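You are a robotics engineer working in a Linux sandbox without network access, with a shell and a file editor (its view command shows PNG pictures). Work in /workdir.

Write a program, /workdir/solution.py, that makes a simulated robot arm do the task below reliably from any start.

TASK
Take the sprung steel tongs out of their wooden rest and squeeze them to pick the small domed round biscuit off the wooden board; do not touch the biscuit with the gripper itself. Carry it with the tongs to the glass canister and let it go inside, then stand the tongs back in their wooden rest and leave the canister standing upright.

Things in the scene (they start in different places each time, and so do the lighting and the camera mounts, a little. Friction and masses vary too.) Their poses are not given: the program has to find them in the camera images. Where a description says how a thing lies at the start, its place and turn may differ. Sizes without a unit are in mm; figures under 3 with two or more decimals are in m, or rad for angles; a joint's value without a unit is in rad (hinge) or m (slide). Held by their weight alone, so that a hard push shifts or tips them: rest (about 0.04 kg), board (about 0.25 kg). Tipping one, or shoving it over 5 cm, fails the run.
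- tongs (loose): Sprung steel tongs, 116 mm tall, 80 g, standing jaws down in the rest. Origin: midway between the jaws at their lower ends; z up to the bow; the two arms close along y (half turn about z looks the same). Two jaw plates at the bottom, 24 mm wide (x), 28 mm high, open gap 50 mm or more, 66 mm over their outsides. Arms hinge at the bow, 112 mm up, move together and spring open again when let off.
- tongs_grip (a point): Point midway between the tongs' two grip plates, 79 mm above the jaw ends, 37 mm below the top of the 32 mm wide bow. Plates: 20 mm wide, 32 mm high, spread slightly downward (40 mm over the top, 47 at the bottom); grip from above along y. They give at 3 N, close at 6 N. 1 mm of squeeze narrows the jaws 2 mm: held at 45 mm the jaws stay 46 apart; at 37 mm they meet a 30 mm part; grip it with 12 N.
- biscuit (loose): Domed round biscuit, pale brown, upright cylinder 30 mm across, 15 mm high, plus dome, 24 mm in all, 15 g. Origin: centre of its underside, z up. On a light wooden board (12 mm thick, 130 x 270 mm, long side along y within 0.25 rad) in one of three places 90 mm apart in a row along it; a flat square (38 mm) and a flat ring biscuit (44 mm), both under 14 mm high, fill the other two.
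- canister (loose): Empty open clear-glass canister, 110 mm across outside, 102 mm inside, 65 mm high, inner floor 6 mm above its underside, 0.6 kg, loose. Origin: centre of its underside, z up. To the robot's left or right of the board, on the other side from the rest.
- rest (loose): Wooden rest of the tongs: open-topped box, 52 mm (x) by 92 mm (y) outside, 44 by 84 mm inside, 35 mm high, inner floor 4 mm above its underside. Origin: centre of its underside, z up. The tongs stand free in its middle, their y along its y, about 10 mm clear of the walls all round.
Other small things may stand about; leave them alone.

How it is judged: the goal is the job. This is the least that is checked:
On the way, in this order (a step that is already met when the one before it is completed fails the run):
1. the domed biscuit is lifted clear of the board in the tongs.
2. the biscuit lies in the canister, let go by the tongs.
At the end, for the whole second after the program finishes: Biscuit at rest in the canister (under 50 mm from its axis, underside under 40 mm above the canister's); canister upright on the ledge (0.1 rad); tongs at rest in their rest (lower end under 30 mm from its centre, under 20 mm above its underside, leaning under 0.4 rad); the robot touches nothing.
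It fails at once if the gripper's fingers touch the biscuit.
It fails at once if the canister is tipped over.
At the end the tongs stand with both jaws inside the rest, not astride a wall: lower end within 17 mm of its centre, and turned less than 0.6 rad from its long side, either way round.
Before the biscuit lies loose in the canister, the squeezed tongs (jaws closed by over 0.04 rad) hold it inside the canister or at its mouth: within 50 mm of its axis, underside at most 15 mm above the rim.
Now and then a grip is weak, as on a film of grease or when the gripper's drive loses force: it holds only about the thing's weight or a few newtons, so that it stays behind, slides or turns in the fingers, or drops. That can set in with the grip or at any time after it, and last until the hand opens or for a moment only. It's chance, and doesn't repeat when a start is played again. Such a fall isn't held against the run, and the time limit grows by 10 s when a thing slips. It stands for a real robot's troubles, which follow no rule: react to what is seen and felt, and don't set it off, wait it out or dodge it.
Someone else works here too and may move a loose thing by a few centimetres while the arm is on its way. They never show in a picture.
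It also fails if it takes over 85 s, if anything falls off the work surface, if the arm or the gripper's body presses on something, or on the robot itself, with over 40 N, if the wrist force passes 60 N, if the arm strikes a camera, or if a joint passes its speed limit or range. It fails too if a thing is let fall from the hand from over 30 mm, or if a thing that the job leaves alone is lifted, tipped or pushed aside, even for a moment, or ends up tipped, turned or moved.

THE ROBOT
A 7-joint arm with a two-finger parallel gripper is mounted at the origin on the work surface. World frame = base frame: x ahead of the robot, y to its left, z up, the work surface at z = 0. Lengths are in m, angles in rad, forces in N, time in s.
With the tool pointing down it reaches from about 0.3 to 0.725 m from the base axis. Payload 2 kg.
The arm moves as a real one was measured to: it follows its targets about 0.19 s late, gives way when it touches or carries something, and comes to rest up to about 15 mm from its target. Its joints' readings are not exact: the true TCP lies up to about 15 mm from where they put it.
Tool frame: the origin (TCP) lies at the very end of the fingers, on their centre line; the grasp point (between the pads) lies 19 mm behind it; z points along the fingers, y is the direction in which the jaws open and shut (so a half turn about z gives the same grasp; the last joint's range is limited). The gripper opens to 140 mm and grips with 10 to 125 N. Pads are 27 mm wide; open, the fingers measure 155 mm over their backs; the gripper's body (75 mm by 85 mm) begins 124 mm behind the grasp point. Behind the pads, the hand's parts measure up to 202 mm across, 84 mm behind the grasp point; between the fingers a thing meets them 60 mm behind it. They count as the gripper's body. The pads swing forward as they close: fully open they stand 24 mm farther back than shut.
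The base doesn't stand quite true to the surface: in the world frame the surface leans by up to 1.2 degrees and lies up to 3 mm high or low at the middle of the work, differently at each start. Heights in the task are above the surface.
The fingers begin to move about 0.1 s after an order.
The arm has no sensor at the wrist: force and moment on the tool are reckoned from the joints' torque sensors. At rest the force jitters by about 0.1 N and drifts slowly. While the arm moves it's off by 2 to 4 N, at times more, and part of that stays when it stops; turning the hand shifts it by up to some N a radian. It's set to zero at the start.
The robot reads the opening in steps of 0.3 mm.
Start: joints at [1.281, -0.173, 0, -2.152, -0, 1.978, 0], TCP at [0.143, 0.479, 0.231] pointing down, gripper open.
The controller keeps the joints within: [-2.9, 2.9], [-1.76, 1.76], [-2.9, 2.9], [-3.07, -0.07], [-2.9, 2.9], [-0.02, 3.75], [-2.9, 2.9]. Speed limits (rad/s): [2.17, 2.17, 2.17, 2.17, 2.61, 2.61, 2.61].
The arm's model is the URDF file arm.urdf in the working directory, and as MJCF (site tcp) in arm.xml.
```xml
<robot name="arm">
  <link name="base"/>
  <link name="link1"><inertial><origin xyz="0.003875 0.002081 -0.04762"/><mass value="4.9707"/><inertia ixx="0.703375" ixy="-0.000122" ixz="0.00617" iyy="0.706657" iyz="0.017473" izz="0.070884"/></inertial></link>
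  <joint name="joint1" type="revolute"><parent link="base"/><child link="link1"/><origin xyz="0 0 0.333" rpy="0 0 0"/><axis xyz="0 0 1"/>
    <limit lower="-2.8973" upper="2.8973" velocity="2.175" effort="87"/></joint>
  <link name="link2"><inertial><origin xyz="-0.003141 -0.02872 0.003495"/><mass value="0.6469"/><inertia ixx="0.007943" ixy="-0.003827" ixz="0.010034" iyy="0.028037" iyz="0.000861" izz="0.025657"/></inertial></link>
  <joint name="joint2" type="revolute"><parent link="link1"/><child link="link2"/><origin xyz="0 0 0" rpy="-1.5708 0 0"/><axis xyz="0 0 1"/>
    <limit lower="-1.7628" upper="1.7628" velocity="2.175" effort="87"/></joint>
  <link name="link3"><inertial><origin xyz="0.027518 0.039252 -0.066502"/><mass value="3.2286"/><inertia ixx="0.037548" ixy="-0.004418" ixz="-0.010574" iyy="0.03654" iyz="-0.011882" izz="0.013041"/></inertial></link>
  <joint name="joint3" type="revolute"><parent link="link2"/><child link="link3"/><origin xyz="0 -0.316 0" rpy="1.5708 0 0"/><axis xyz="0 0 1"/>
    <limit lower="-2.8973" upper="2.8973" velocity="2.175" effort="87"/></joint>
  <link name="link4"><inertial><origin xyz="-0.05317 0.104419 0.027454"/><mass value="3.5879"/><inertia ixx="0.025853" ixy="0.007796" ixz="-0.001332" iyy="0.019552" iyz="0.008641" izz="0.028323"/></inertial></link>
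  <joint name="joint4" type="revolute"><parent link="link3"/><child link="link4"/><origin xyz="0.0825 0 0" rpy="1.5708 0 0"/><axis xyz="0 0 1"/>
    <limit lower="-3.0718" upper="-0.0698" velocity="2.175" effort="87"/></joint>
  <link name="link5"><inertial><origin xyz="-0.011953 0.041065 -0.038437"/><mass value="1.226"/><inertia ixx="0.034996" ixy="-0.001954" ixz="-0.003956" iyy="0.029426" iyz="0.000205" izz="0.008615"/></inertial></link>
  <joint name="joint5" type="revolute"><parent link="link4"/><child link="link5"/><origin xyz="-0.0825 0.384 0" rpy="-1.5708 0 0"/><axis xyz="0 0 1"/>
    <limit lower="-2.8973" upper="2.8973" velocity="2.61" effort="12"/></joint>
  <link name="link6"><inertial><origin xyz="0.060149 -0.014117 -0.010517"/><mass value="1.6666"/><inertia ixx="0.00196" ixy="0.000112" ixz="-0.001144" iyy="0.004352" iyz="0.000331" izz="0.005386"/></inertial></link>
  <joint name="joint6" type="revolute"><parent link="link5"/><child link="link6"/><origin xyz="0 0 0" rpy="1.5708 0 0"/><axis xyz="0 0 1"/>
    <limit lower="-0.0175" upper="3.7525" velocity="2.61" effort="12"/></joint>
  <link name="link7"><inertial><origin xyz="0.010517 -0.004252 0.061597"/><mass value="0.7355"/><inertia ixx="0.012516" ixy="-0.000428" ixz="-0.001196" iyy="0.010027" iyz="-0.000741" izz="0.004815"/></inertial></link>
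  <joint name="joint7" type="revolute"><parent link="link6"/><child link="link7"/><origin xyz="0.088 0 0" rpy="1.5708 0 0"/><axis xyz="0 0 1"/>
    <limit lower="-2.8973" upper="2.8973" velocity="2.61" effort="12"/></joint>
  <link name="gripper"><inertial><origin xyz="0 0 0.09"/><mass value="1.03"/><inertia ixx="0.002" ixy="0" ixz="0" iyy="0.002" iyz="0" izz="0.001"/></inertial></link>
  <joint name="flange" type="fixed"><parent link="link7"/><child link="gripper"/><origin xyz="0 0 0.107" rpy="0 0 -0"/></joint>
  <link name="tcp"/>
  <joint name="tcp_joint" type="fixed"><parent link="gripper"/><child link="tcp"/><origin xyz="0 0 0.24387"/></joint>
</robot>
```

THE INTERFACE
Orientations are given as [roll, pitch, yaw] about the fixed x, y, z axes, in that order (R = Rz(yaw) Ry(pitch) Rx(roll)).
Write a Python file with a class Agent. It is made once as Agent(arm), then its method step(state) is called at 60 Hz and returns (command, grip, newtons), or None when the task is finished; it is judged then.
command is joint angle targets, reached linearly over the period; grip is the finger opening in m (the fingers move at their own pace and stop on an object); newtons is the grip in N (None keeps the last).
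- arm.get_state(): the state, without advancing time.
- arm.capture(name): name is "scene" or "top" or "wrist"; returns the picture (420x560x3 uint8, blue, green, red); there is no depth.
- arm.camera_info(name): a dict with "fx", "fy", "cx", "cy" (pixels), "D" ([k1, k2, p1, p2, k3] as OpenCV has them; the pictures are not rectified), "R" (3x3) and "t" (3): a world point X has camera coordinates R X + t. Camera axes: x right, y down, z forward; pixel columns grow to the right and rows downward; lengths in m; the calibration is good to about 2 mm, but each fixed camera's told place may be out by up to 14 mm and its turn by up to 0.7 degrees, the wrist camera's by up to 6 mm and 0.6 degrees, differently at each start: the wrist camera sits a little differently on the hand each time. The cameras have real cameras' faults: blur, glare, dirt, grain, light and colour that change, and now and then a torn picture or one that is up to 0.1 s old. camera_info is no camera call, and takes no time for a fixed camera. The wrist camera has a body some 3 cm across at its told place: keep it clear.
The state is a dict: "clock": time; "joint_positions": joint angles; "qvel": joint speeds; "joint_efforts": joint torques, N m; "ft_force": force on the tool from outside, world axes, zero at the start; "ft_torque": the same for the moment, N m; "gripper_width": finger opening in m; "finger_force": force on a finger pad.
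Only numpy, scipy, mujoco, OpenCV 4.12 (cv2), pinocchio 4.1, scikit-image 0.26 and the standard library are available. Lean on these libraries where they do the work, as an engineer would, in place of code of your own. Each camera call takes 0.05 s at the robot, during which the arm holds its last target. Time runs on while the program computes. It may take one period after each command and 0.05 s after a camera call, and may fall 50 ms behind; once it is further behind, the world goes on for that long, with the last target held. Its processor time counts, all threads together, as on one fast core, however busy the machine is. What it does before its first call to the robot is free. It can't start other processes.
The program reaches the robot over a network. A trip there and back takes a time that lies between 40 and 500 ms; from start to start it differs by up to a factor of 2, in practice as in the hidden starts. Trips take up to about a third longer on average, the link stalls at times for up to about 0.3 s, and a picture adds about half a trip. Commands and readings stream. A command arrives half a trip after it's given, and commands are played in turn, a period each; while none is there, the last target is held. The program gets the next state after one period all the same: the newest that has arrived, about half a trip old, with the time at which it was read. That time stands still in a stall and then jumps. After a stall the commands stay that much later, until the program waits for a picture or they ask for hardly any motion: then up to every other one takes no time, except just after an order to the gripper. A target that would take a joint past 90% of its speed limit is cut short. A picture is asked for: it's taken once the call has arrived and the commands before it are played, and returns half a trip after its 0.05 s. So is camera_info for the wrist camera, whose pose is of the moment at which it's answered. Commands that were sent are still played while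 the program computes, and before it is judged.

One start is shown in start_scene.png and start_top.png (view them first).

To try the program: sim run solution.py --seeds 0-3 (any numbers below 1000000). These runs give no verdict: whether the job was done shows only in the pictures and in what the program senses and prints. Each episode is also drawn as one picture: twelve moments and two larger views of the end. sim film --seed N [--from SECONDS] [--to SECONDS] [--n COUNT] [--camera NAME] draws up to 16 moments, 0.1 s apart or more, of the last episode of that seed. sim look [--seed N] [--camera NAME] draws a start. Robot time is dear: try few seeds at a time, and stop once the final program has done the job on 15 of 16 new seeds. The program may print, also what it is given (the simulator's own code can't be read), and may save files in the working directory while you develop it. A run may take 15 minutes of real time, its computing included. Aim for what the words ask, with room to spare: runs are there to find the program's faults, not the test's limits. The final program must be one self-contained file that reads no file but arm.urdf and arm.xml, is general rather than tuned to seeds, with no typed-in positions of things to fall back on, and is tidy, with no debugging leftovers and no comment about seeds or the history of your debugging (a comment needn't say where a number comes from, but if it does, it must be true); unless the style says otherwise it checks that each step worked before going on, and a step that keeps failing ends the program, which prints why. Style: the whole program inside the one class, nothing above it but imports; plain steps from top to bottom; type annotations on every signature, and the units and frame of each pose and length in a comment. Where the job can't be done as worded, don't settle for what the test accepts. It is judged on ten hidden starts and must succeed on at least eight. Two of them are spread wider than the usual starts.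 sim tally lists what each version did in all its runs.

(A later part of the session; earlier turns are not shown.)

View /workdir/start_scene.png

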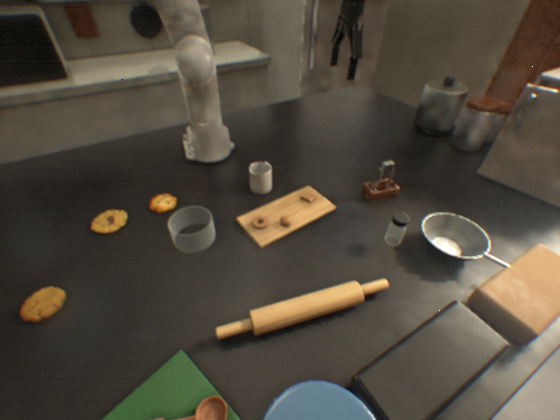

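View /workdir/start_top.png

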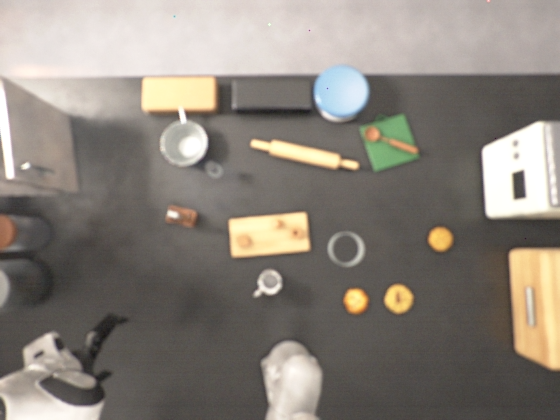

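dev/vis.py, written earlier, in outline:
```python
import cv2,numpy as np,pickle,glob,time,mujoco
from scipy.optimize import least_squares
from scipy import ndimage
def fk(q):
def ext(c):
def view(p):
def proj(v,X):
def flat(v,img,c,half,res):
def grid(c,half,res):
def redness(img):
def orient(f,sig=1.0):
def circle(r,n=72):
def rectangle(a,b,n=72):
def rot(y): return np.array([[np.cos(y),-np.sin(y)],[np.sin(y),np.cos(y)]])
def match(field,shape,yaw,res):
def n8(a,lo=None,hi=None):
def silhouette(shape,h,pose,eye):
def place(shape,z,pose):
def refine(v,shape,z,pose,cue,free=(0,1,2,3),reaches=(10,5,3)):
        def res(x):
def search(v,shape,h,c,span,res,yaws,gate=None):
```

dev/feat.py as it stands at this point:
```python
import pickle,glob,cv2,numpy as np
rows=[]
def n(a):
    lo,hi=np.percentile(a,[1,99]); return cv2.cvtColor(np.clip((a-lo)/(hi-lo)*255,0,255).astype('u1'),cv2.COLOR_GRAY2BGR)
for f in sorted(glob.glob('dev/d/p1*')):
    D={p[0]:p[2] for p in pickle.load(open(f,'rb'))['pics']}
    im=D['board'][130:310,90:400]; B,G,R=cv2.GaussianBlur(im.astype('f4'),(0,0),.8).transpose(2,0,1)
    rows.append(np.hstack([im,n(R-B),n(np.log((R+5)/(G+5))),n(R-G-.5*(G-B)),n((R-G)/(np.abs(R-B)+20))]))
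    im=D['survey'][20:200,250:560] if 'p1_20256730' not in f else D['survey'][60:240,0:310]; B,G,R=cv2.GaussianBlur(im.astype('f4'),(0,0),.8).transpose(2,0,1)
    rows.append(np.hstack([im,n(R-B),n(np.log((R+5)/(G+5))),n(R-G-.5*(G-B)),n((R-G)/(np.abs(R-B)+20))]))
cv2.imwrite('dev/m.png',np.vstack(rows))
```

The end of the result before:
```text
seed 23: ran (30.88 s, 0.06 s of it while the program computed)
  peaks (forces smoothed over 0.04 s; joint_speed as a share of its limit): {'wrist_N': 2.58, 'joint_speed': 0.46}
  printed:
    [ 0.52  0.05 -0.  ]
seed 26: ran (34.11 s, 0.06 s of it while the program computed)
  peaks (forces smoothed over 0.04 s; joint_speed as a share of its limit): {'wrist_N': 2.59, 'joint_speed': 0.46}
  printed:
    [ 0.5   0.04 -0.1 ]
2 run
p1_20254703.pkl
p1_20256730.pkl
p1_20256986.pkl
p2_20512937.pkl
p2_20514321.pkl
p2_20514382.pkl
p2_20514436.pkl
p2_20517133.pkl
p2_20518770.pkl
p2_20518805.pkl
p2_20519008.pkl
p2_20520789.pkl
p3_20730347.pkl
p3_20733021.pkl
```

```bash
cd /workdir; cat > dev/t3.py <<'E'
import sys; sys.path.insert(0,'dev')
from vis import *
from scipy.spatial.transform import Rotation as Rot
np.set_printoptions(precision=1,suppress=True,linewidth=200)
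sh=rectangle(.065,.135,120)
for f in sorted(glob.glob('dev/d/p3*')):
    P=pickle.load(open(f,'rb'))['pics']; obs=[]
    for p in P:
        if p[0][0]!='v': continue
        v=view(p); p0,s=search(v,sh,.012,(.53,.05,0),.06,.003,np.arange(-.4,.4,.05))
        z=silhouette(sh,.012,p0,v['eye'])*0+.012
        p2,q,hit,good=refine(v,sh,z,p0,v['img'][...,2]-v['img'][...,0])
        told=np.linalg.inv(ext(p[4]))[:3,3]
        print(p[0],p2*1e3,round(q,2),'told-fk',(told-v['eye'])*1e3,'eye',v['eye']*1e3,np.array(p[3]['joint_positions'])*1e3)
        obs.append((np.array(p[3]['joint_positions']),hit[good],good,v['K']))
    def res(x,mode):
        M=np.eye(4); M[:3,:3]=Rot.from_rotvec(x[:3]).as_matrix(); M[:3,3]=x[3:6]; out=[]
        Rb=Rot.from_rotvec(x[9:12]).as_matrix()
        for q,hit,good,K in obs:
            E=M@MOUNT@np.linalg.inv(fk(q+x[12:19]*mode)); v=dict(P=K@E[:3])
            f=lambda S:proj(v,np.c_[S,np.full(len(S),.012)]@Rb.T+x[6:9])
            uv=f(sh[0][good]); t=f(sh[0][good]+1e-3*sh[1][good]@rot(np.pi/2).T)-uv; t/=np.linalg.norm(t,axis=1)[:,None]
            out.append(((uv-hit)*(t@rot(np.pi/2).T)).sum(1))
        return np.r_[np.concatenate(out),x[12:19]/.02,x[:3]/.01,x[3:6]/.005]
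    for mode in (0,1):
        x0=np.zeros(19); x0[6:9]=p2[:3]; x0[11]=p2[3]
        s=least_squares(res,x0,args=(mode,)); print('rms',np.sqrt(np.mean(s.fun**2)).round(2),'mount',s.x[:6]*1e3,'board',s.x[6:12]*1e3,'dq',s.x[12:]*1e3)
E
python dev/t3.py
```

```text
v0 [526.7  45.1  19.  -15.5] 0.73 told-fk [-0. -0.  0.] eye [462.3  64.7 519.4] [   90.1   -96.     -9.8 -1904.2     0.   1818.9    67.4]
v1 [524.3  48.1  13.7   0.2] 0.78 told-fk [-0. -0.  0.] eye [467.5  65.3 391. ] [   90.1     2.2    -9.8 -2120.9     0.   2104.7    67.9]
v2 [522.7  49.4   9.6   5.1] 0.76 told-fk [-0. -0.  0.] eye [465.3  65.2 299.9] [   90.1   119.     -9.8 -2229.     -0.   2330.4    68. ]
v3 [524.1  48.5  13.9  -0. ] 0.75 told-fk [-0. -0.  0.] eye [465.8  65.2 392.9] [   90.1   -14.8    -9.8 -2138.     -0.   2133.4    68. ]
v4 [524.2  47.   13.   -2.5] 0.58 told-fk [-0. -0.  0.] eye [466.8 -12.9 392.9] [  -68.9   -14.8     0.3 -2138.     -0.   2133.1   -55.5]
v5 [524.2  48.7  14.5  -2.1] 0.79 told-fk [-0. -0.  0.] eye [465.5  67.8 392.9] [   83.    -14.8     1.6 -2138.      0.   2132.5    75.4]
v6 [524.1  50.8  16.2  -2.5] 0.63 told-fk [-0. -0.  0.] eye [461.  144.9 391. ] [  220.7     9.4     6.8 -2113.8    -0.   2132.5   214. ]
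v7 [524.3  48.6  13.8  -1.2] 0.76 told-fk [-0. -0.  0.] eye [472.7  67.5 389.5] [   79.6     9.4     0.7 -2117.4     0.   2130.9    93.9]
v8 [525.7  48.9  12.7  -9.3] 0.71 told-fk [-0. -0.  0.] eye [542.6  70.5 390.1] [   75.    210.8     0.7 -1852.      0.   2073.     91.9]
v9 [524.5  48.1  13.9  -0.7] 0.75 told-fk [-0. -0.  0.] eye [469.6  66.9 393.3] [   79.      4.1     0.7 -2112.3    -0.   2098.     91.9]
v10 [522.9  48.3  16.6   3.5] 0.77 told-fk [-0. -0.  0.] eye [409.1  65.8 393.9] [   88.1  -172.1     0.7 -2313.5     0.   2122.     91.9]
v11 [524.3  48.6  14.5  -0.6] 0.75 told-fk [-0. -0.  0.] eye [461.6  69.5 391.1] [   86.    -21.9     0.7 -2151.     -0.   2129.6    91.9]
v12 [523.5  48.1  14.8  -8.8] 0.65 told-fk [-0. -0.  0.] eye [478.6   1.4 416.9] [   85.9   -33.1     0.7 -2095.7    -0.   2069.2  -897. ]
v13 [524.7  46.4  17.6   8.2] 0.61 told-fk [-0.  0.  0.] eye [516.9 116.2 417.1] [   84.1   -33.1     0.7 -2095.7     0.   2067.5  1070.1]
v14 [524.4  48.1  14.3  -1.1] 0.75 told-fk [-0. -0.  0.] eye [465.5  69.7 396.2] [   84.1   -11.8     0.7 -2124.2    -0.   2098.4   102.2]
rms 0.9 mount [-19.  -21.2  -1.8   9.7  -8.2   6.8] board [524.   46.8  19.3  13.1   8.7   1.6] dq [0. 0. 0. 0. 0. 0. 0.]
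rms 0.8 mount [-3.6 -1.   3.8  1.4 -2.5 10.7] board [512.7  56.6  24.1   2.2   8.4  17. ] dq [ -0.  -12.    6.4 -11.7  17.6 -12.3 -17. ]
v0 [ 526.6   11.6    2.2 -111.5] 1.0 told-fk [-0. -0.  0.] eye [444.9  61.8 519.2] [   74.8  -159.3   -10.3 -1974.7     0.   1826.2   151.6]
v1 [ 525.1   16.6    1.1 -107.5] 0.89 told-fk [-0. -0.  0.] eye [449.8  62.4 391. ] [   74.8   -58.3   -10.3 -2193.4    -0.   2116.    152. ]
v2 [ 523.4   20.4    1.1 -101.4] 0.77 told-fk [-0. -0.  0.] eye [447.7  62.2 300. ] [   74.8    63.9   -10.3 -2302.3    -0.   2348.4   152.1]
v3 [ 525.    17.     1.1 -105.6] 0.92 told-fk [-0. -0.  0.] eye [448.5  62.3 393.1] [   74.8   -74.3   -10.3 -2208.1    -0.   2143.7   152.1]
v4 [ 525.2   16.    -3.5 -107.5] 0.89 told-fk [-0. -0.  0.] eye [448.3 -15.9 392.7] [  -89.8   -73.5    -0.5 -2208.      0.   2143.7    23.1]
v5 [ 524.9   17.     1.3 -105.5] 0.94 told-fk [-0. -0.  0.] eye [448.4  64.7 392.7] [   67.2   -73.5     1.8 -2208.1     0.   2143.7   157.5]
v6 [ 524.2   19.3    5.7 -108. ] 0.81 told-fk [-0. -0.  0.] eye [443.3 143.5 391.1] [  218.8   -53.1     1.5 -2188.8     0.   2143.7   310.5]
v7 [ 524.9   17.     1.  -107. ] 0.92 told-fk [-0. -0.  0.] eye [454.8  64.1 390.1] [   63.3   -53.1     0.7 -2191.1     0.   2142.1   177.9]
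v8 [ 524.9   17.8    0.8 -113.4] 0.92 told-fk [-0. -0.  0.] eye [525.5  67.6 390. ] [   61.3   150.      0.7 -1935.4     0.   2095.8   177.8]
v9 [ 525.1   16.4    1.1 -106.6] 0.91 told-fk [-0. -0.  0.] eye [452.1  63.6 393.6] [   62.6   -57.      0.7 -2184.8    -0.   2109.1   177.8]
v10 [ 524.5   16.     2.9 -100.8] 0.86 told-fk [-0. -0.  0.] eye [391.6  62.9 394.1] [   70.4  -235.5     0.7 -2379.     -0.   2124.    177.8]
v11 [ 524.9   16.8    1.4 -106.1] 0.9 told-fk [-0. -0.  0.] eye [444.1  66.6 391.4] [   70.4   -81.8     0.7 -2220.4    -0.   2135.4   177.8]
v12 [ 526.3   20.6   -0.4 -108.5] 1.0 told-fk [ 0. -0.  0.] eye [454.3  -2.5 417. ] [   70.4   -94.5     0.7 -2167.      0.   2079.   -812.9]
v13 [ 521.6   14.6    2.7 -112.5] 0.87 told-fk [-0.  0.  0.] eye [503.9 107.8 417.2] [   68.2   -94.5     0.7 -2167.     -0.   2077.2  1154.1]
v14 [ 525.    16.4    1.3 -106.4] 0.92 told-fk [-0. -0.  0.] eye [448.3  66.5 396.1] [   68.2   -72.      0.7 -2195.6     0.   2109.5   186.2]
rms 0.43 mount [-19.  -39.   -1.   14.2  -3.2  -4.9] board [ 522.3   19.7   -7.3    5.     4.7 -102.9] dq [0. 0. 0. 0. 0. 0. 0.]
rms 0.21 mount [-5.4 -9.4  3.6  1.4  2.3 -2.2] board [514.9  30.5  -5.4  -9.8   8.9 -88.9] dq [  0.    0.5   3.   -2.2  22.   -9.2 -24.1]
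```

```bash
cd /workdir; cat > dev/t4.py <<'E'
import sys; sys.path.insert(0,'dev')
from vis import *
sh=rectangle(.065,.135,120); rows=[]
for f in sorted(glob.glob('dev/d/p3*')):
    D={p[0]:p for p in pickle.load(open(f,'rb'))['pics']}; row=[]
    for t in ('v1','v2'):
        v=view(D[t]); p0,s=search(v,sh,.012,(.53,.05,0),.06,.003,np.arange(-.4,.4,.05))
        p2,q,hit,good=refine(v,sh,silhouette(sh,.012,p0,v['eye'])*0+.012,p0,v['img'][...,2]-v['img'][...,0])
        row.append(draw(v,hit,good,950,2.3)[200:750])
    rows.append(np.hstack(row))
cv2.imwrite('dev/m.png',np.vstack(rows))
E
python dev/t4.py
```

View /workdir/dev/m.png

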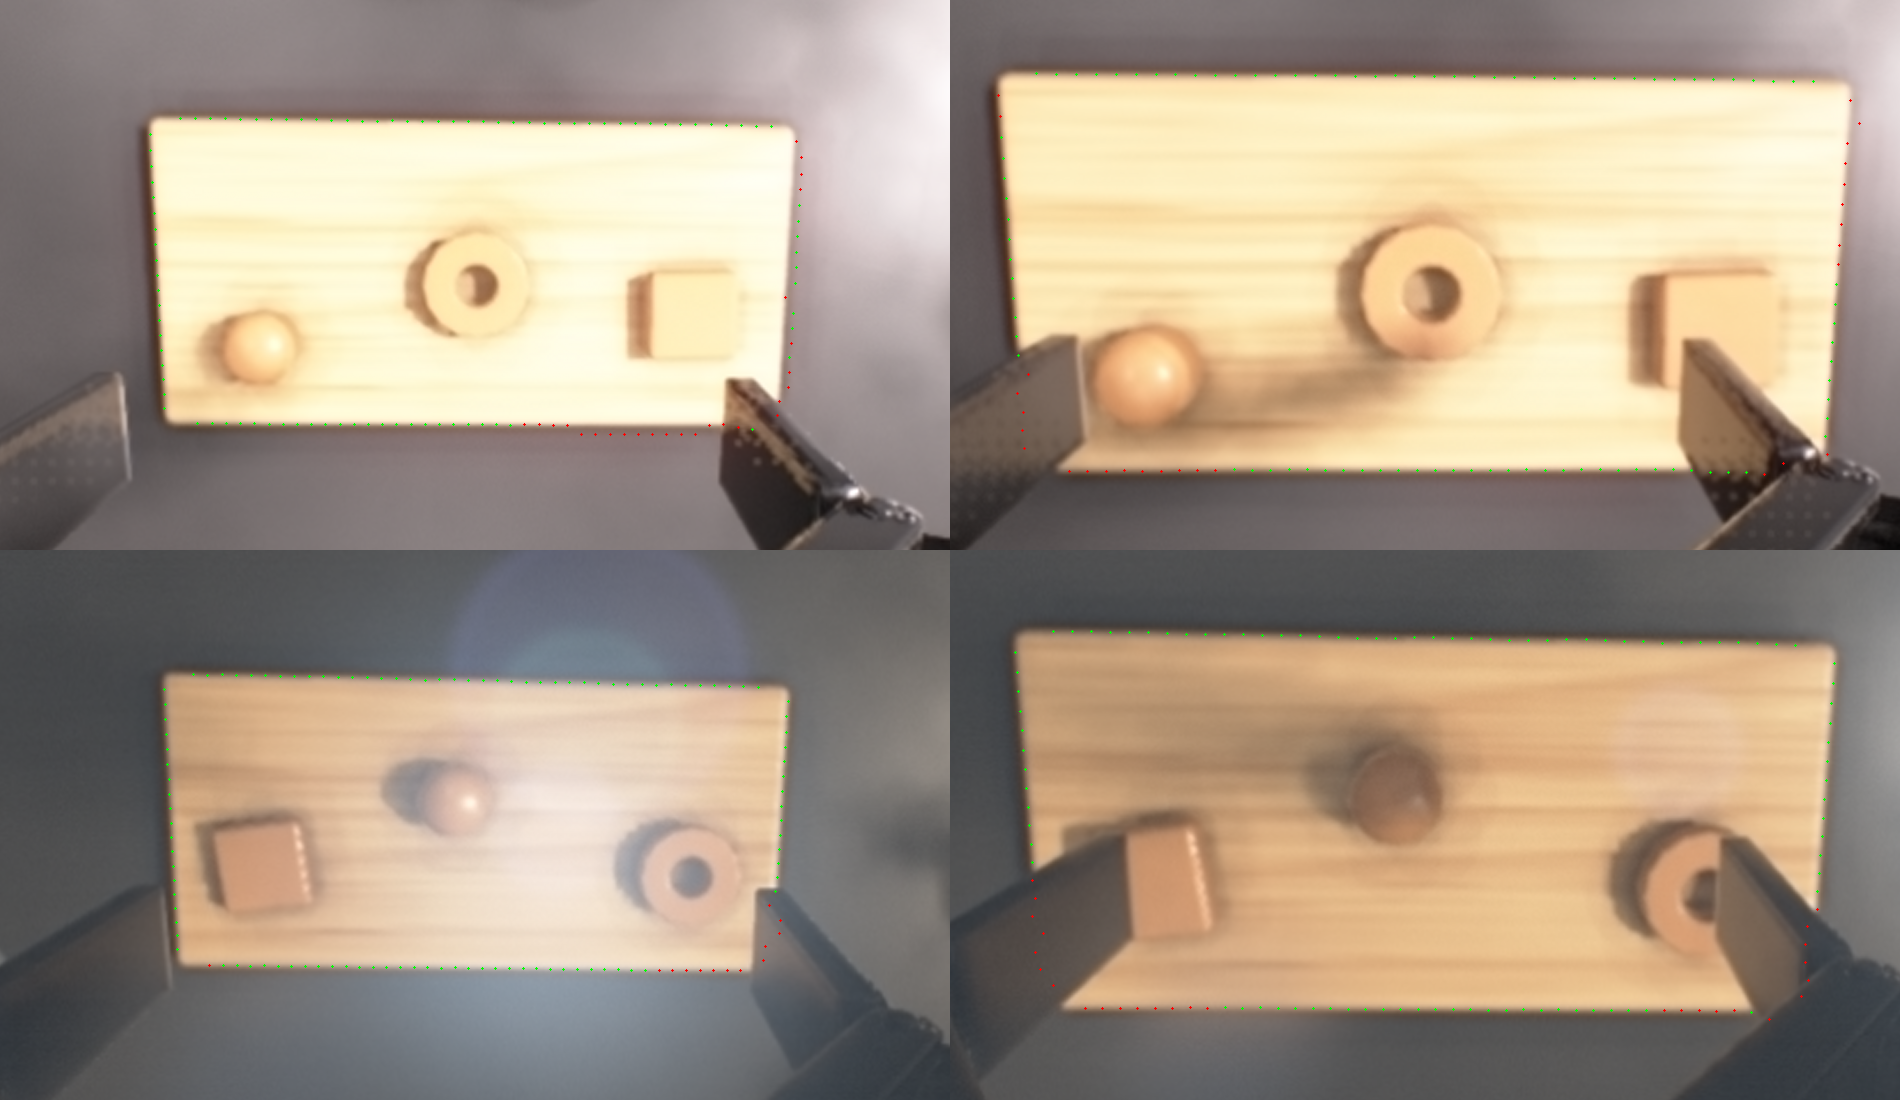

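```bash
cd /workdir; cat >> dev/vis.py <<'E'
from scipy.spatial.transform import Rotation as Rot
def put(pts,pose):
    return pts@Rot.from_euler('zxy',pose[3:6]).as_matrix().T+pose[:3]
def refine2(v,shape,z,pose,cue,sig,reaches=(8,4,3),gam=2.2):
    x0=np.r_[pose,0.]; x=x0.copy(); img=cv2.GaussianBlur((v['img']/255)**gam,(0,0),.7); sig=np.array(sig)
    pts=np.c_[shape[0],z]; N=np.c_[shape[1],0*z]; T=np.cross([0,0,1],N)
    for w in reaches:
        uv=proj(v,put(pts,x)); t=proj(v,put(pts+1e-3*T,x))-uv; o=proj(v,put(pts+1e-3*N,x))-uv
        t/=np.linalg.norm(t,axis=1)[:,None]; n=t@rot(np.pi/2).T; n*=np.sign((n*o).sum(1))[:,None]; uv=uv+x[6]*n
        s=np.arange(-w-1,w+1.01,.25)
        prof=lambda im:sum(cv2.remap(im,(uv[:,None]+k*t[:,None]+s[None,:,None]*n[:,None]).astype('f4'),None,cv2.INTER_LINEAR,borderMode=cv2.BORDER_REPLICATE) for k in (-1.5,0,1.5))/3
        g=np.linalg.norm(ndimage.gaussian_filter1d(prof(img),2,axis=1,order=1,mode='nearest'),axis=2)*4
        c=np.clip(-ndimage.gaussian_filter1d(prof(cue),8,axis=1,order=1,mode='nearest'),0,None)*4; r=g*c
        pk=(g>=ndimage.maximum_filter1d(g,5,axis=1)); pk[:,:3]=pk[:,-3:]=False
        k=(r*pk).argmax(1); st=np.sqrt((r*pk).max(1)); hit=uv+s[k,None]*n
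        wt=np.clip(st/(np.percentile(st,60)+1e-9),0,1)
        err=lambda p:((proj(v,put(pts,p))-hit)*n).sum(1)+p[6]
        sol=least_squares(lambda u:np.r_[wt*err(x0+u*sig),u],(x-x0)/sig,loss='cauchy',f_scale=w/5,x_scale='jac',max_nfev=12); x=x0+sol.x*sig
    good=(abs(err(x))<1)&(wt>.2)
    return x,good.mean(),hit,good
E
cat > dev/t3.py <<'E'
import sys; sys.path.insert(0,'dev')
from vis import *
np.set_printoptions(precision=1,suppress=True,linewidth=200)
sh=rectangle(.065,.135,120)
for f in sorted(glob.glob('dev/d/p[13]*')):
    P=pickle.load(open(f,'rb'))['pics']; obs=[]
    for p in P:
        if p[0] not in 'v0 v1 v2 v4 v6 v8 v10 v12 v13 board board2'.split(): continue
        v=view(p); p0,s=search(v,sh,.012,(.55,.07,0),.1,.003,np.arange(-.4,.9,.05))
        z=silhouette(sh,.012,p0,v['eye'])*0+.012; o=[]
        for b in (1e-6,1):
            p2,q,hit,good=refine2(v,sh,z,np.r_[p0,0,0],v['img'][...,2]-v['img'][...,0],[.05,.05,.05,.3,.1,.1,b]); o+=[p2*[1e3,1e3,1e3,1e3,1e3,1e3,1],round(q,2)]
        print(p[0].ljust(6),*o)
    print()
E
python dev/t3.py
cat > dev/t5.py <<'E'
import sys; sys.path.insert(0,'dev')
from vis import *
np.set_printoptions(precision=2,suppress=True,linewidth=200)
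sh=rectangle(.065,.135,120); ims=[]
def smatch(G,shape,yaw,res):
    P,N=shape[0]@rot(yaw).T,shape[1]@rot(yaw).T
    ij=np.round(P/res).astype(int); n=abs(ij).max(); out=0
    for f,w in zip(G,-N.T):
        k=np.zeros((2*n+1,2*n+1),'f4'); np.add.at(k,tuple((ij+n).T),w/len(P)); out=out+cv2.filter2D(f,-1,k,borderType=cv2.BORDER_CONSTANT)
    return out
for f in sorted(glob.glob('dev/d/p[13]*')):
    P=pickle.load(open(f,'rb'))['pics']; obs=[]
    for p in P:
        if p[0] not in 'v1 v2 v8 board board2'.split(): continue
        v=view(p); p0,s=search(v,sh,.012,(.55,.07,0),.1,.003,np.arange(-.4,.9,.05))
        p2,q,hit,good=refine2(v,sh,np.full(len(sh[0]),.012),np.r_[p0,0,0],v['img'][...,2]-v['img'][...,0],[.05,.05,.05,.3,.1,.1,1])
        res=.001; c=p2[:3]+[0,0,.022]; im=flat(v,v['img'],c,(.15,.16),res); X,Y=grid(c,(.15,.16),res)
        r=cv2.GaussianBlur(redness(im),(0,0),1.2); gx,gy=cv2.Sobel(r,-1,0,1),cv2.Sobel(r,-1,1,0); e=np.hypot(gx,gy)
        L=(np.stack([X,Y],-1)-c[:2])@rot(p2[3]); on=(abs(L[...,0])<.06)&(abs(L[...,1])<.13)
        den=np.sqrt(e**2+(2*np.median(e[on]))**2); G=(gx/den,gy/den); F=orient(im,.8)
        sc=lambda s,y:(smatch(G,s,y,res)+match(F,s,y,res))/2
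        S=[sc(circle(.015),0),sc(circle(.022),0),np.max([sc(rectangle(.019,.019),y) for y in np.arange(0,1.57,.13)],0)]
        im=im.astype('u1').copy(); out=[]
        for j,s in enumerate(S):
            k=np.unravel_index(np.where(on,s,-1).argmax(),s.shape); near=np.hypot(X-X[k],Y-Y[k])<.012
            out.append(np.array([x[near].max() for x in S]))
            if j==0: out.append(np.array([X[k],Y[k]])*1e3); out.append(np.where(on&(np.hypot(X-X[k],Y-Y[k])>.02),s,-1).max().round(2)); cv2.circle(im,k[::-1],15,(255,0,0))
        print(p[0].ljust(6),*out); ims.append(im)
ims+=[ims[0]*0]*(-len(ims)%4)
cv2.imwrite('dev/m.png',cv2.resize(np.vstack([np.hstack(ims[i:i+4]) for i in range(0,len(ims),4)]),None,fx=1.4,fy=1.4))
E
python dev/t5.py
```

View /workdir/dev/m.png

```text
board  [504.7  73.6  -5.4  92.4 -25.4 -17.2  -0. ] 0.93 [504.3  73.7  -4.1  93.4 -21.9 -24.9  -0.3] 0.93
board2 [504.3  74.6  -5.7  95.2 -24.6 -25.4  -0. ] 0.89 [504.1  74.5  -4.3  95.4 -19.4 -31.7  -0.4] 0.91

board  [623.9 104.1   3.7 752.4 -41.6  21.1   0. ] 0.92 [624.7 104.5   0.  752.  -55.9  36.5   1. ] 0.96
board2 [623.  105.    4.3 748.9 -42.6   4.1  -0. ] 0.86 [622.6 104.4   8.1 749.8 -17.9 -13.2  -1.4] 0.88

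board  [579.2  93.3   0.2 150.5  -1.1  -9.   -0. ] 0.93 [578.6  93.3   3.1 151.1   4.3 -30.8  -0.8] 0.94
board2 [578.5  94.3  -0.  149.8  -6.4  -9.   -0. ] 0.96 [578.3  94.3   1.8 150.3  -1.4 -20.5  -0.6] 0.96

v0     [526.7  42.9  19.   -5.8  79.8 -26.4   0. ] 0.77 [526.5  43.5  21.   -6.8  71.5 -28.7  -0.2] 0.81
v1     [524.6  47.7  10.5   0.1 -10.8 -11.3  -0. ] 0.72 [524.7  47.2   9.1   1.6 -13.5 -24.3  -0. ] 0.86
v2     [523.1  50.3   7.8   6.2 -19.3 -17.9  -0. ] 0.91 [522.9  50.2   8.7   6.5 -19.1 -29.   -0.5] 0.93
v4     [524.2  46.9   9.9   4.6   1.4 -42.5  -0. ] 0.59 [523.9  46.9  11.1   5.1   0.8 -32.7  -0.3] 0.76
v6     [524.6  46.9   9.4   1.2  -3.1 -31.6   0. ] 0.71 [526.1  43.    0.4   1.1  -5.6 -29.4   1.6] 0.72
v8     [524.7  48.4   8.5  -0.7 -20.2 -32.1  -0. ] 0.78 [525.3  47.4   9.9 -10.3  17.   -6.1   0.1] 0.73
v10    [524.7  47.3  10.1   1.1 -30.8 -31.7   0. ] 0.71 [525.7  46.5   6.6   1.2 -30.5 -29.9   0.6] 0.74
v12    [523.4  47.4  12.6  -3.9  31.4 -19.5   0. ] 0.66 [523.   47.5  12.8   1.1  21.5 -26.   -0.2] 0.67
v13    [526.5  44.9  15.   -7.4  23.8 -12.7  -0. ] 0.63 [525.7  47.9  18.2   1.7 -27.9 -34.1  -1.3] 0.64

v0     [ 527.2   12.3   -0.7 -116.3  -33.     6.5   -0. ] 1.0 [ 526.9   12.5    2.  -115.   -34.   -15.5   -0.5] 1.0
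v1     [ 525.7   17.8   -1.4 -112.6  -39.2    9.6   -0. ] 0.96 [ 525.2   18.     1.1 -110.3  -37.7  -10.5   -0.7] 0.96
v2     [ 524.3   21.8   -0.8 -106.7  -32.4    5.1   -0. ] 0.88 [ 523.7   22.1    1.4 -105.7  -33.7  -14.1   -1.1] 0.89
v4     [ 525.6   17.2   -3.7 -109.6  -32.1    4.5   -0. ] 0.97 [ 524.9   17.2    0.  -110.2  -44.1  -15.9   -1. ] 0.97
v6     [ 525.5   19.2    0.7 -112.4  -44.8   -6.6   -0. ] 0.92 [ 524.8   19.8    3.8 -110.3  -34.4  -14.8   -0.7] 0.92
v8     [ 524.9   19.3   -2.3 -108.3  -50.   -13.2   -0. ] 1.0 [ 524.9   19.2    0.5 -108.6  -39.3  -17.6   -0.7] 1.0
v10    [ 526.1   16.6   -0.3 -109.3  -33.1   -2.1   -0. ] 0.9 [ 525.6   16.8    1.3 -108.6  -32.7  -10.    -0.4] 0.9
v12    [ 526.7   21.6   -1.5 -110.3  -26.2   -3.8   -0. ] 1.0 [ 526.3   21.7    1.1 -110.1  -30.7  -21.6   -0.7] 1.0
v13    [ 521.7   15.2   -2.1 -110.5  -50.    -4.2   -0. ] 1.0 [ 521.5   15.5    0.9 -109.8  -41.1   -9.5   -0.6] 1.0

board  [0.65 0.72 0.62] [548.33   9.66] 0.51 [0.65 0.72 0.62] [0.65 0.72 0.62]
board2 [0.57 0.56 0.6 ] [539.09  -6.47] 0.41 [0.36 0.64 0.53] [0.37 0.58 0.61]
board  [0.59 0.46 0.47] [674.72 100.5 ] 0.42 [0.37 0.76 0.54] [0.4  0.53 0.68]
board2 [0.66 0.45 0.5 ] [674.6  102.43] 0.42 [0.36 0.78 0.51] [0.31 0.61 0.74]
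board  [0.56 0.14 0.14] [584.64  95.34] 0.5 [0.31 0.75 0.53] [0.43 0.67 0.84]
board2 [0.73 0.17 0.19] [584.29  96.31] 0.48 [0.34 0.78 0.58] [0.39 0.62 0.87]
v1     [0.57 0.81 0.67] [554.73 -55.81] 0.42 [0.57 0.81 0.68] [0.56 0.81 0.68]
v2     [0.68 0.61 0.61] [551.89 -38.76] 0.46 [0.68 0.61 0.61] [0.68 0.61 0.61]
v8     [0.62 0.77 0.55] [556.33 -56.58] 0.42 [0.61 0.8  0.65] [0.6  0.8  0.65]
v1     [0.72 0.32 0.32] [513.21  12.02] 0.47 [0.35 0.76 0.58] [0.47 0.67 0.84]
v2     [0.68 0.27 0.28] [509.73  14.06] 0.58 [0.58 0.5  0.55] [0.58 0.5  0.55]
v8     [0.73 0.45 0.4 ] [510.88  12.22] 0.44 [0.38 0.79 0.63] [0.44 0.66 0.82]
```

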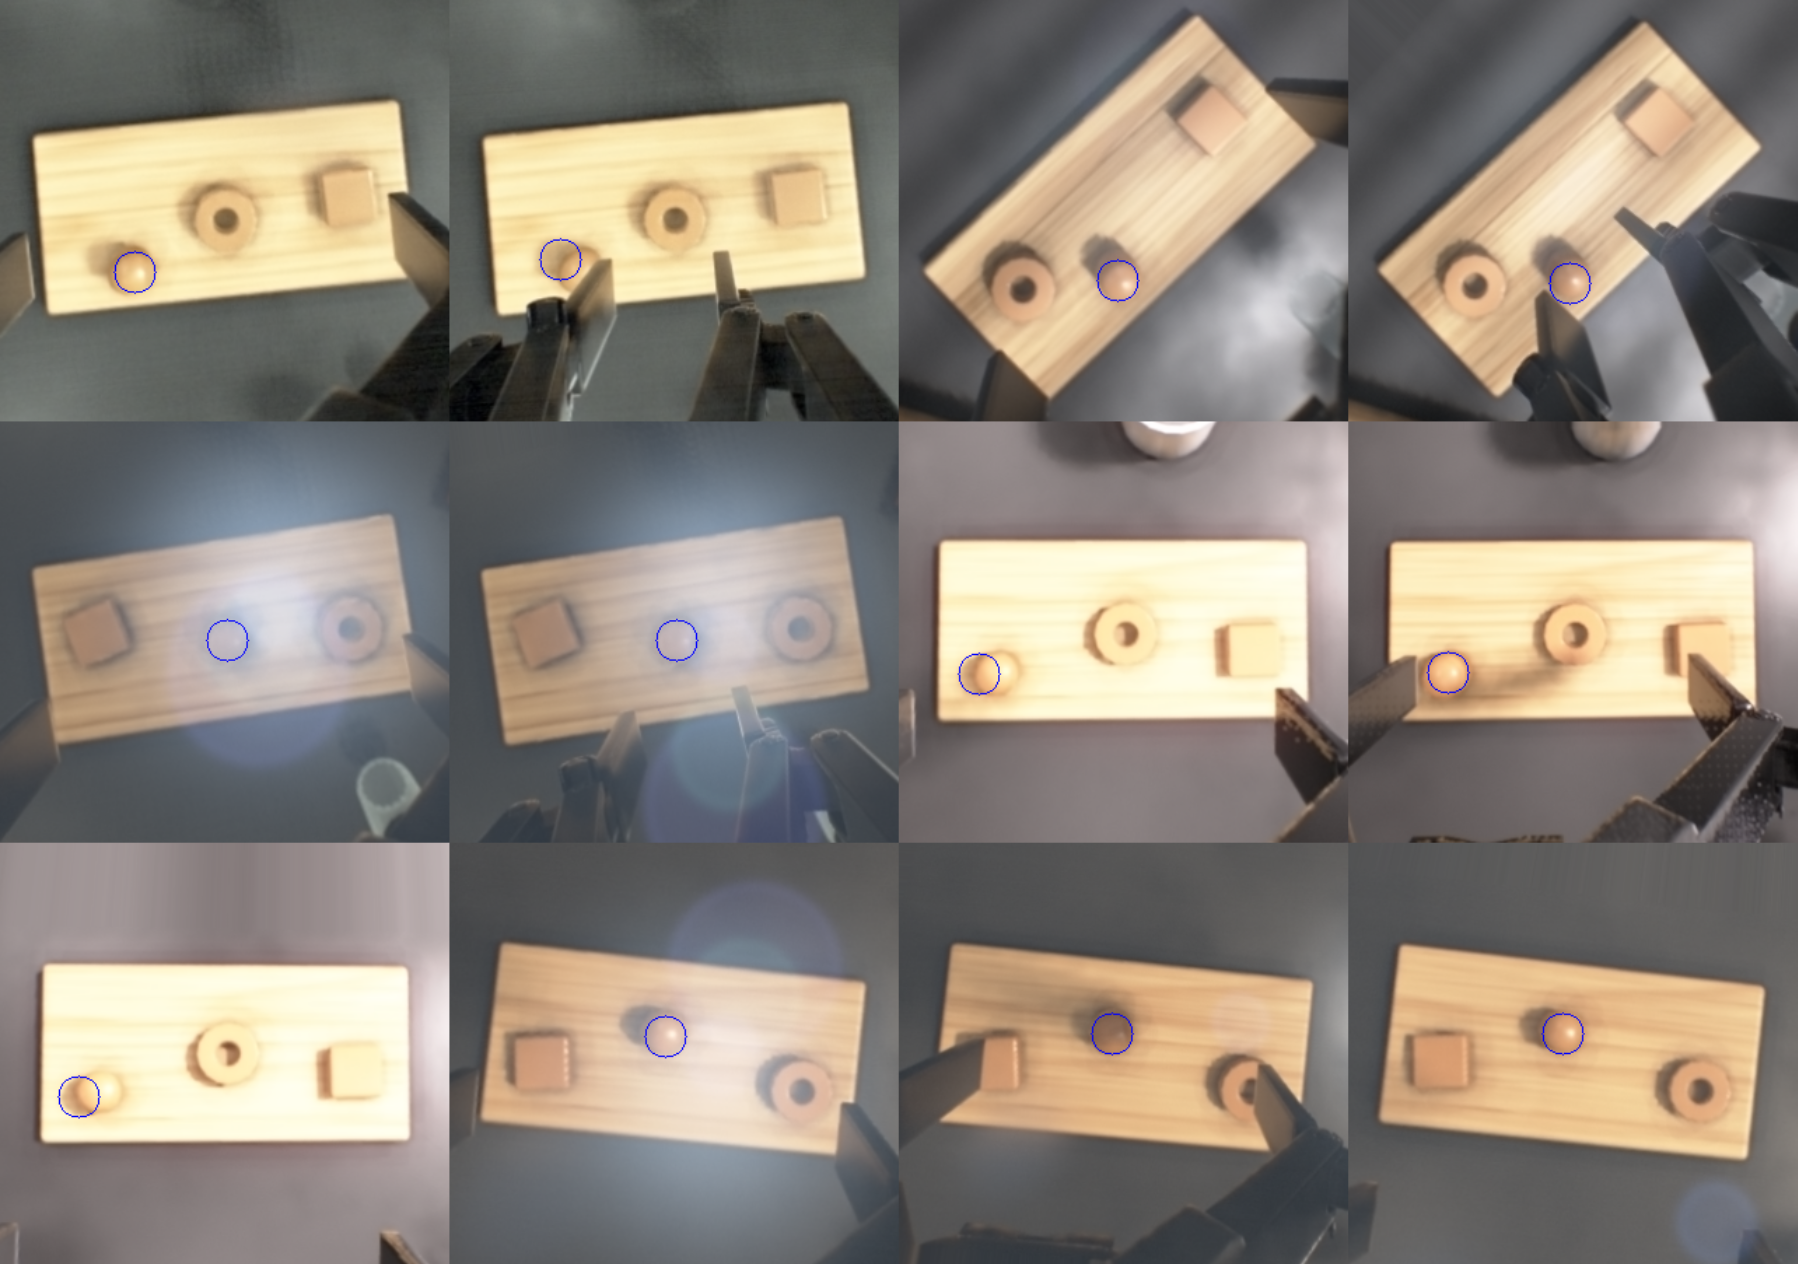

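```bash
cd /workdir; cat > dev/feat.py <<'E'
import pickle,glob,cv2,numpy as np
rows=[]
def n(a):
    lo,hi=np.percentile(a,[1,99.5]); return cv2.cvtColor(np.clip((a-lo)/(hi-lo)*255,0,255).astype('u1'),cv2.COLOR_GRAY2BGR)
fs=sorted(glob.glob('dev/d/p[13]*'))
for f,t,(x,y) in [(0,'board',(190,270)),(1,'board',(203,260)),(2,'board',(247,222)),(3,'v1',(165,222)),(4,'v1',(240,182)),(4,'v2',(240,190))]:
    D={p[0]:p[2] for p in pickle.load(open(fs[f],'rb'))['pics']}
    im=D[t][y-28:y+20,x-36:x+30]; B,G,R=cv2.GaussianBlur(im.astype('f4'),(0,0),.6).transpose(2,0,1)
    rows.append(cv2.resize(np.hstack([im,n(R),n(B),n(R-B),n(R-G),n(R-1.5*G+.5*B),n(R-.65*G-.35*B),n(R-1.0*G-.2*B)]),None,fx=3.4,fy=3.4,interpolation=cv2.INTER_CUBIC))
cv2.imwrite('dev/m.png',np.vstack(rows))
E
python dev/feat.py
sed -i "s/for b in (1e-6,1):/for b in (1,1.5,2.2):/; s/v\['img'\]\[...,2\]-v\['img'\]\[...,0\],\[.05,.05,.05,.3,.1,.1,b\])/2*v['img'][...,2]-v['img'][...,0],[.05,.05,.05,.3,.1,.1,1e-6],gam=b)/; s/o+=\[p2\*\[1e3,1e3,1e3,1e3,1e3,1e3,1\]/o+=[p2[2:6]*1e3/" dev/t3.py; python dev/t3.py
```

View /workdir/dev/m.png

```text
board  [ -3.6  93.8 -19.7 -32.8] 0.93 [ -4.4  93.  -22.2 -26.2] 0.93 [ -5.4  92.2 -26.1 -16.9] 0.93
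board2 [ -4.1  95.5 -17.3 -35.8] 0.9 [ -4.9  95.3 -19.5 -28.8] 0.9 [ -5.7  95.  -24.6 -25.8] 0.9

board  [  5.2 750.8 -35.8   6.7] 0.86 [  4.5 751.6 -38.4  12.9] 0.91 [  3.7 752.6 -41.3  21.3] 0.94
board2 [  5.7 747.6 -29.2 -10.3] 0.84 [  5.1 748.5 -35.7  -3.7] 0.84 [  4.3 748.9 -42.8   3.8] 0.87

board  [  1.2 149.9  -3.8 -19.5] 0.93 [  0.8 150.2  -3.5 -16.1] 0.93 [  0.3 150.7  -0.8  -8.4] 0.93
board2 [  0.9 149.8  -6.7 -17.8] 0.96 [  0.5 149.9  -5.8 -15.5] 0.96 [ -0.  150.   -7.4  -9.7] 0.95

v0     [ 10.4  -4.6 -30.6 -38.8] 1.0 [  9.8  -4.4 -26.6 -34.7] 1.0 [  9.1  -4.  -24.2 -32.6] 1.0
v1     [  9.4   2.2 -27.9 -33.8] 0.98 [  9.    2.  -25.2 -30.9] 0.99 [  8.4   2.3 -21.4 -25.2] 0.99
v2     [  8.7   5.4 -24.  -29.9] 0.93 [  8.3   5.6 -22.2 -25.8] 0.93 [  7.8   6.1 -20.5 -17.8] 0.91
v4     [  8.7   0.7 -36.  -25.7] 0.88 [  8.1   1.3 -34.5 -27.8] 0.89 [  7.3   1.8 -32.4 -29.3] 0.9
v6     [ 11.4   0.7 -22.2 -28.1] 0.95 [ 10.8   0.5 -23.1 -27. ] 0.95 [ 10.3   0.4 -24.8 -24. ] 0.95
v8     [  8.4   2.5 -33.3 -33.2] 1.0 [  8.    2.3 -33.9 -34.4] 1.0 [  7.4   2.3 -33.6 -36.6] 1.0
v10    [ 10.5   0.9 -31.9 -42.3] 0.92 [ 10.1   1.5 -30.  -39.3] 0.92 [  9.5   1.5 -28.  -35.7] 0.92
v12    [  9.3   0.6 -26.5 -27.1] 0.92 [  8.8   0.7 -24.9 -25.4] 0.93 [  8.1   1.2 -22.1 -25.7] 0.93
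v13    [  9.6   1.6 -38.7 -30.9] 1.0 [  9.2   1.3 -38.2 -31.2] 1.0 [  8.7   1.1 -39.5 -28.1] 1.0

v0     [   1.  -114.9  -34.1  -11.2] 1.0 [   0.3 -115.5  -35.1   -6.6] 1.0 [  -0.7 -116.2  -32.9    6.8] 1.0
v1     [  -0.1 -111.5  -41.2   -2.1] 0.96 [  -0.7 -111.8  -39.6    3.4] 0.96 [  -1.4 -112.5  -39.2    8.8] 0.96
v2     [   0.4 -105.2  -31.2  -11.2] 0.89 [  -0.1 -105.6  -31.4   -5.3] 0.89 [  -0.9 -106.7  -32.4    4.6] 0.88
v4     [  -2.5 -109.2  -35.5   -5.3] 0.97 [  -3.1 -109.3  -32.8   -1.2] 0.97 [  -3.8 -109.7  -32.5    4.5] 0.97
v6     [   2.6 -110.6  -36.7  -14.3] 0.92 [   1.7 -111.5  -41.3  -11.8] 0.92 [   0.6 -112.4  -45.1   -7. ] 0.92
v8     [  -0.5 -108.8  -42.5  -16.2] 1.0 [  -1.2 -108.5  -45.3  -14.4] 1.0 [  -2.3 -108.5  -49.8  -11.5] 1.0
v10    [   1.4 -106.8  -27.9  -18.1] 0.9 [   0.7 -107.2  -28.5  -10.9] 0.9 [  -0.3 -109.7  -34.4   -2.8] 0.9
v12    [   0.  -110.6  -29.5   -7.3] 1.0 [  -0.6 -110.6  -28.4   -5.5] 1.0 [  -1.5 -110.2  -26.1   -3.4] 1.0
v13    [  -0.6 -110.1  -45.1   -8.4] 1.0 [  -1.3 -110.2  -46.7   -5.6] 1.0 [  -2.1 -110.4  -49.5   -5.4] 1.0
```

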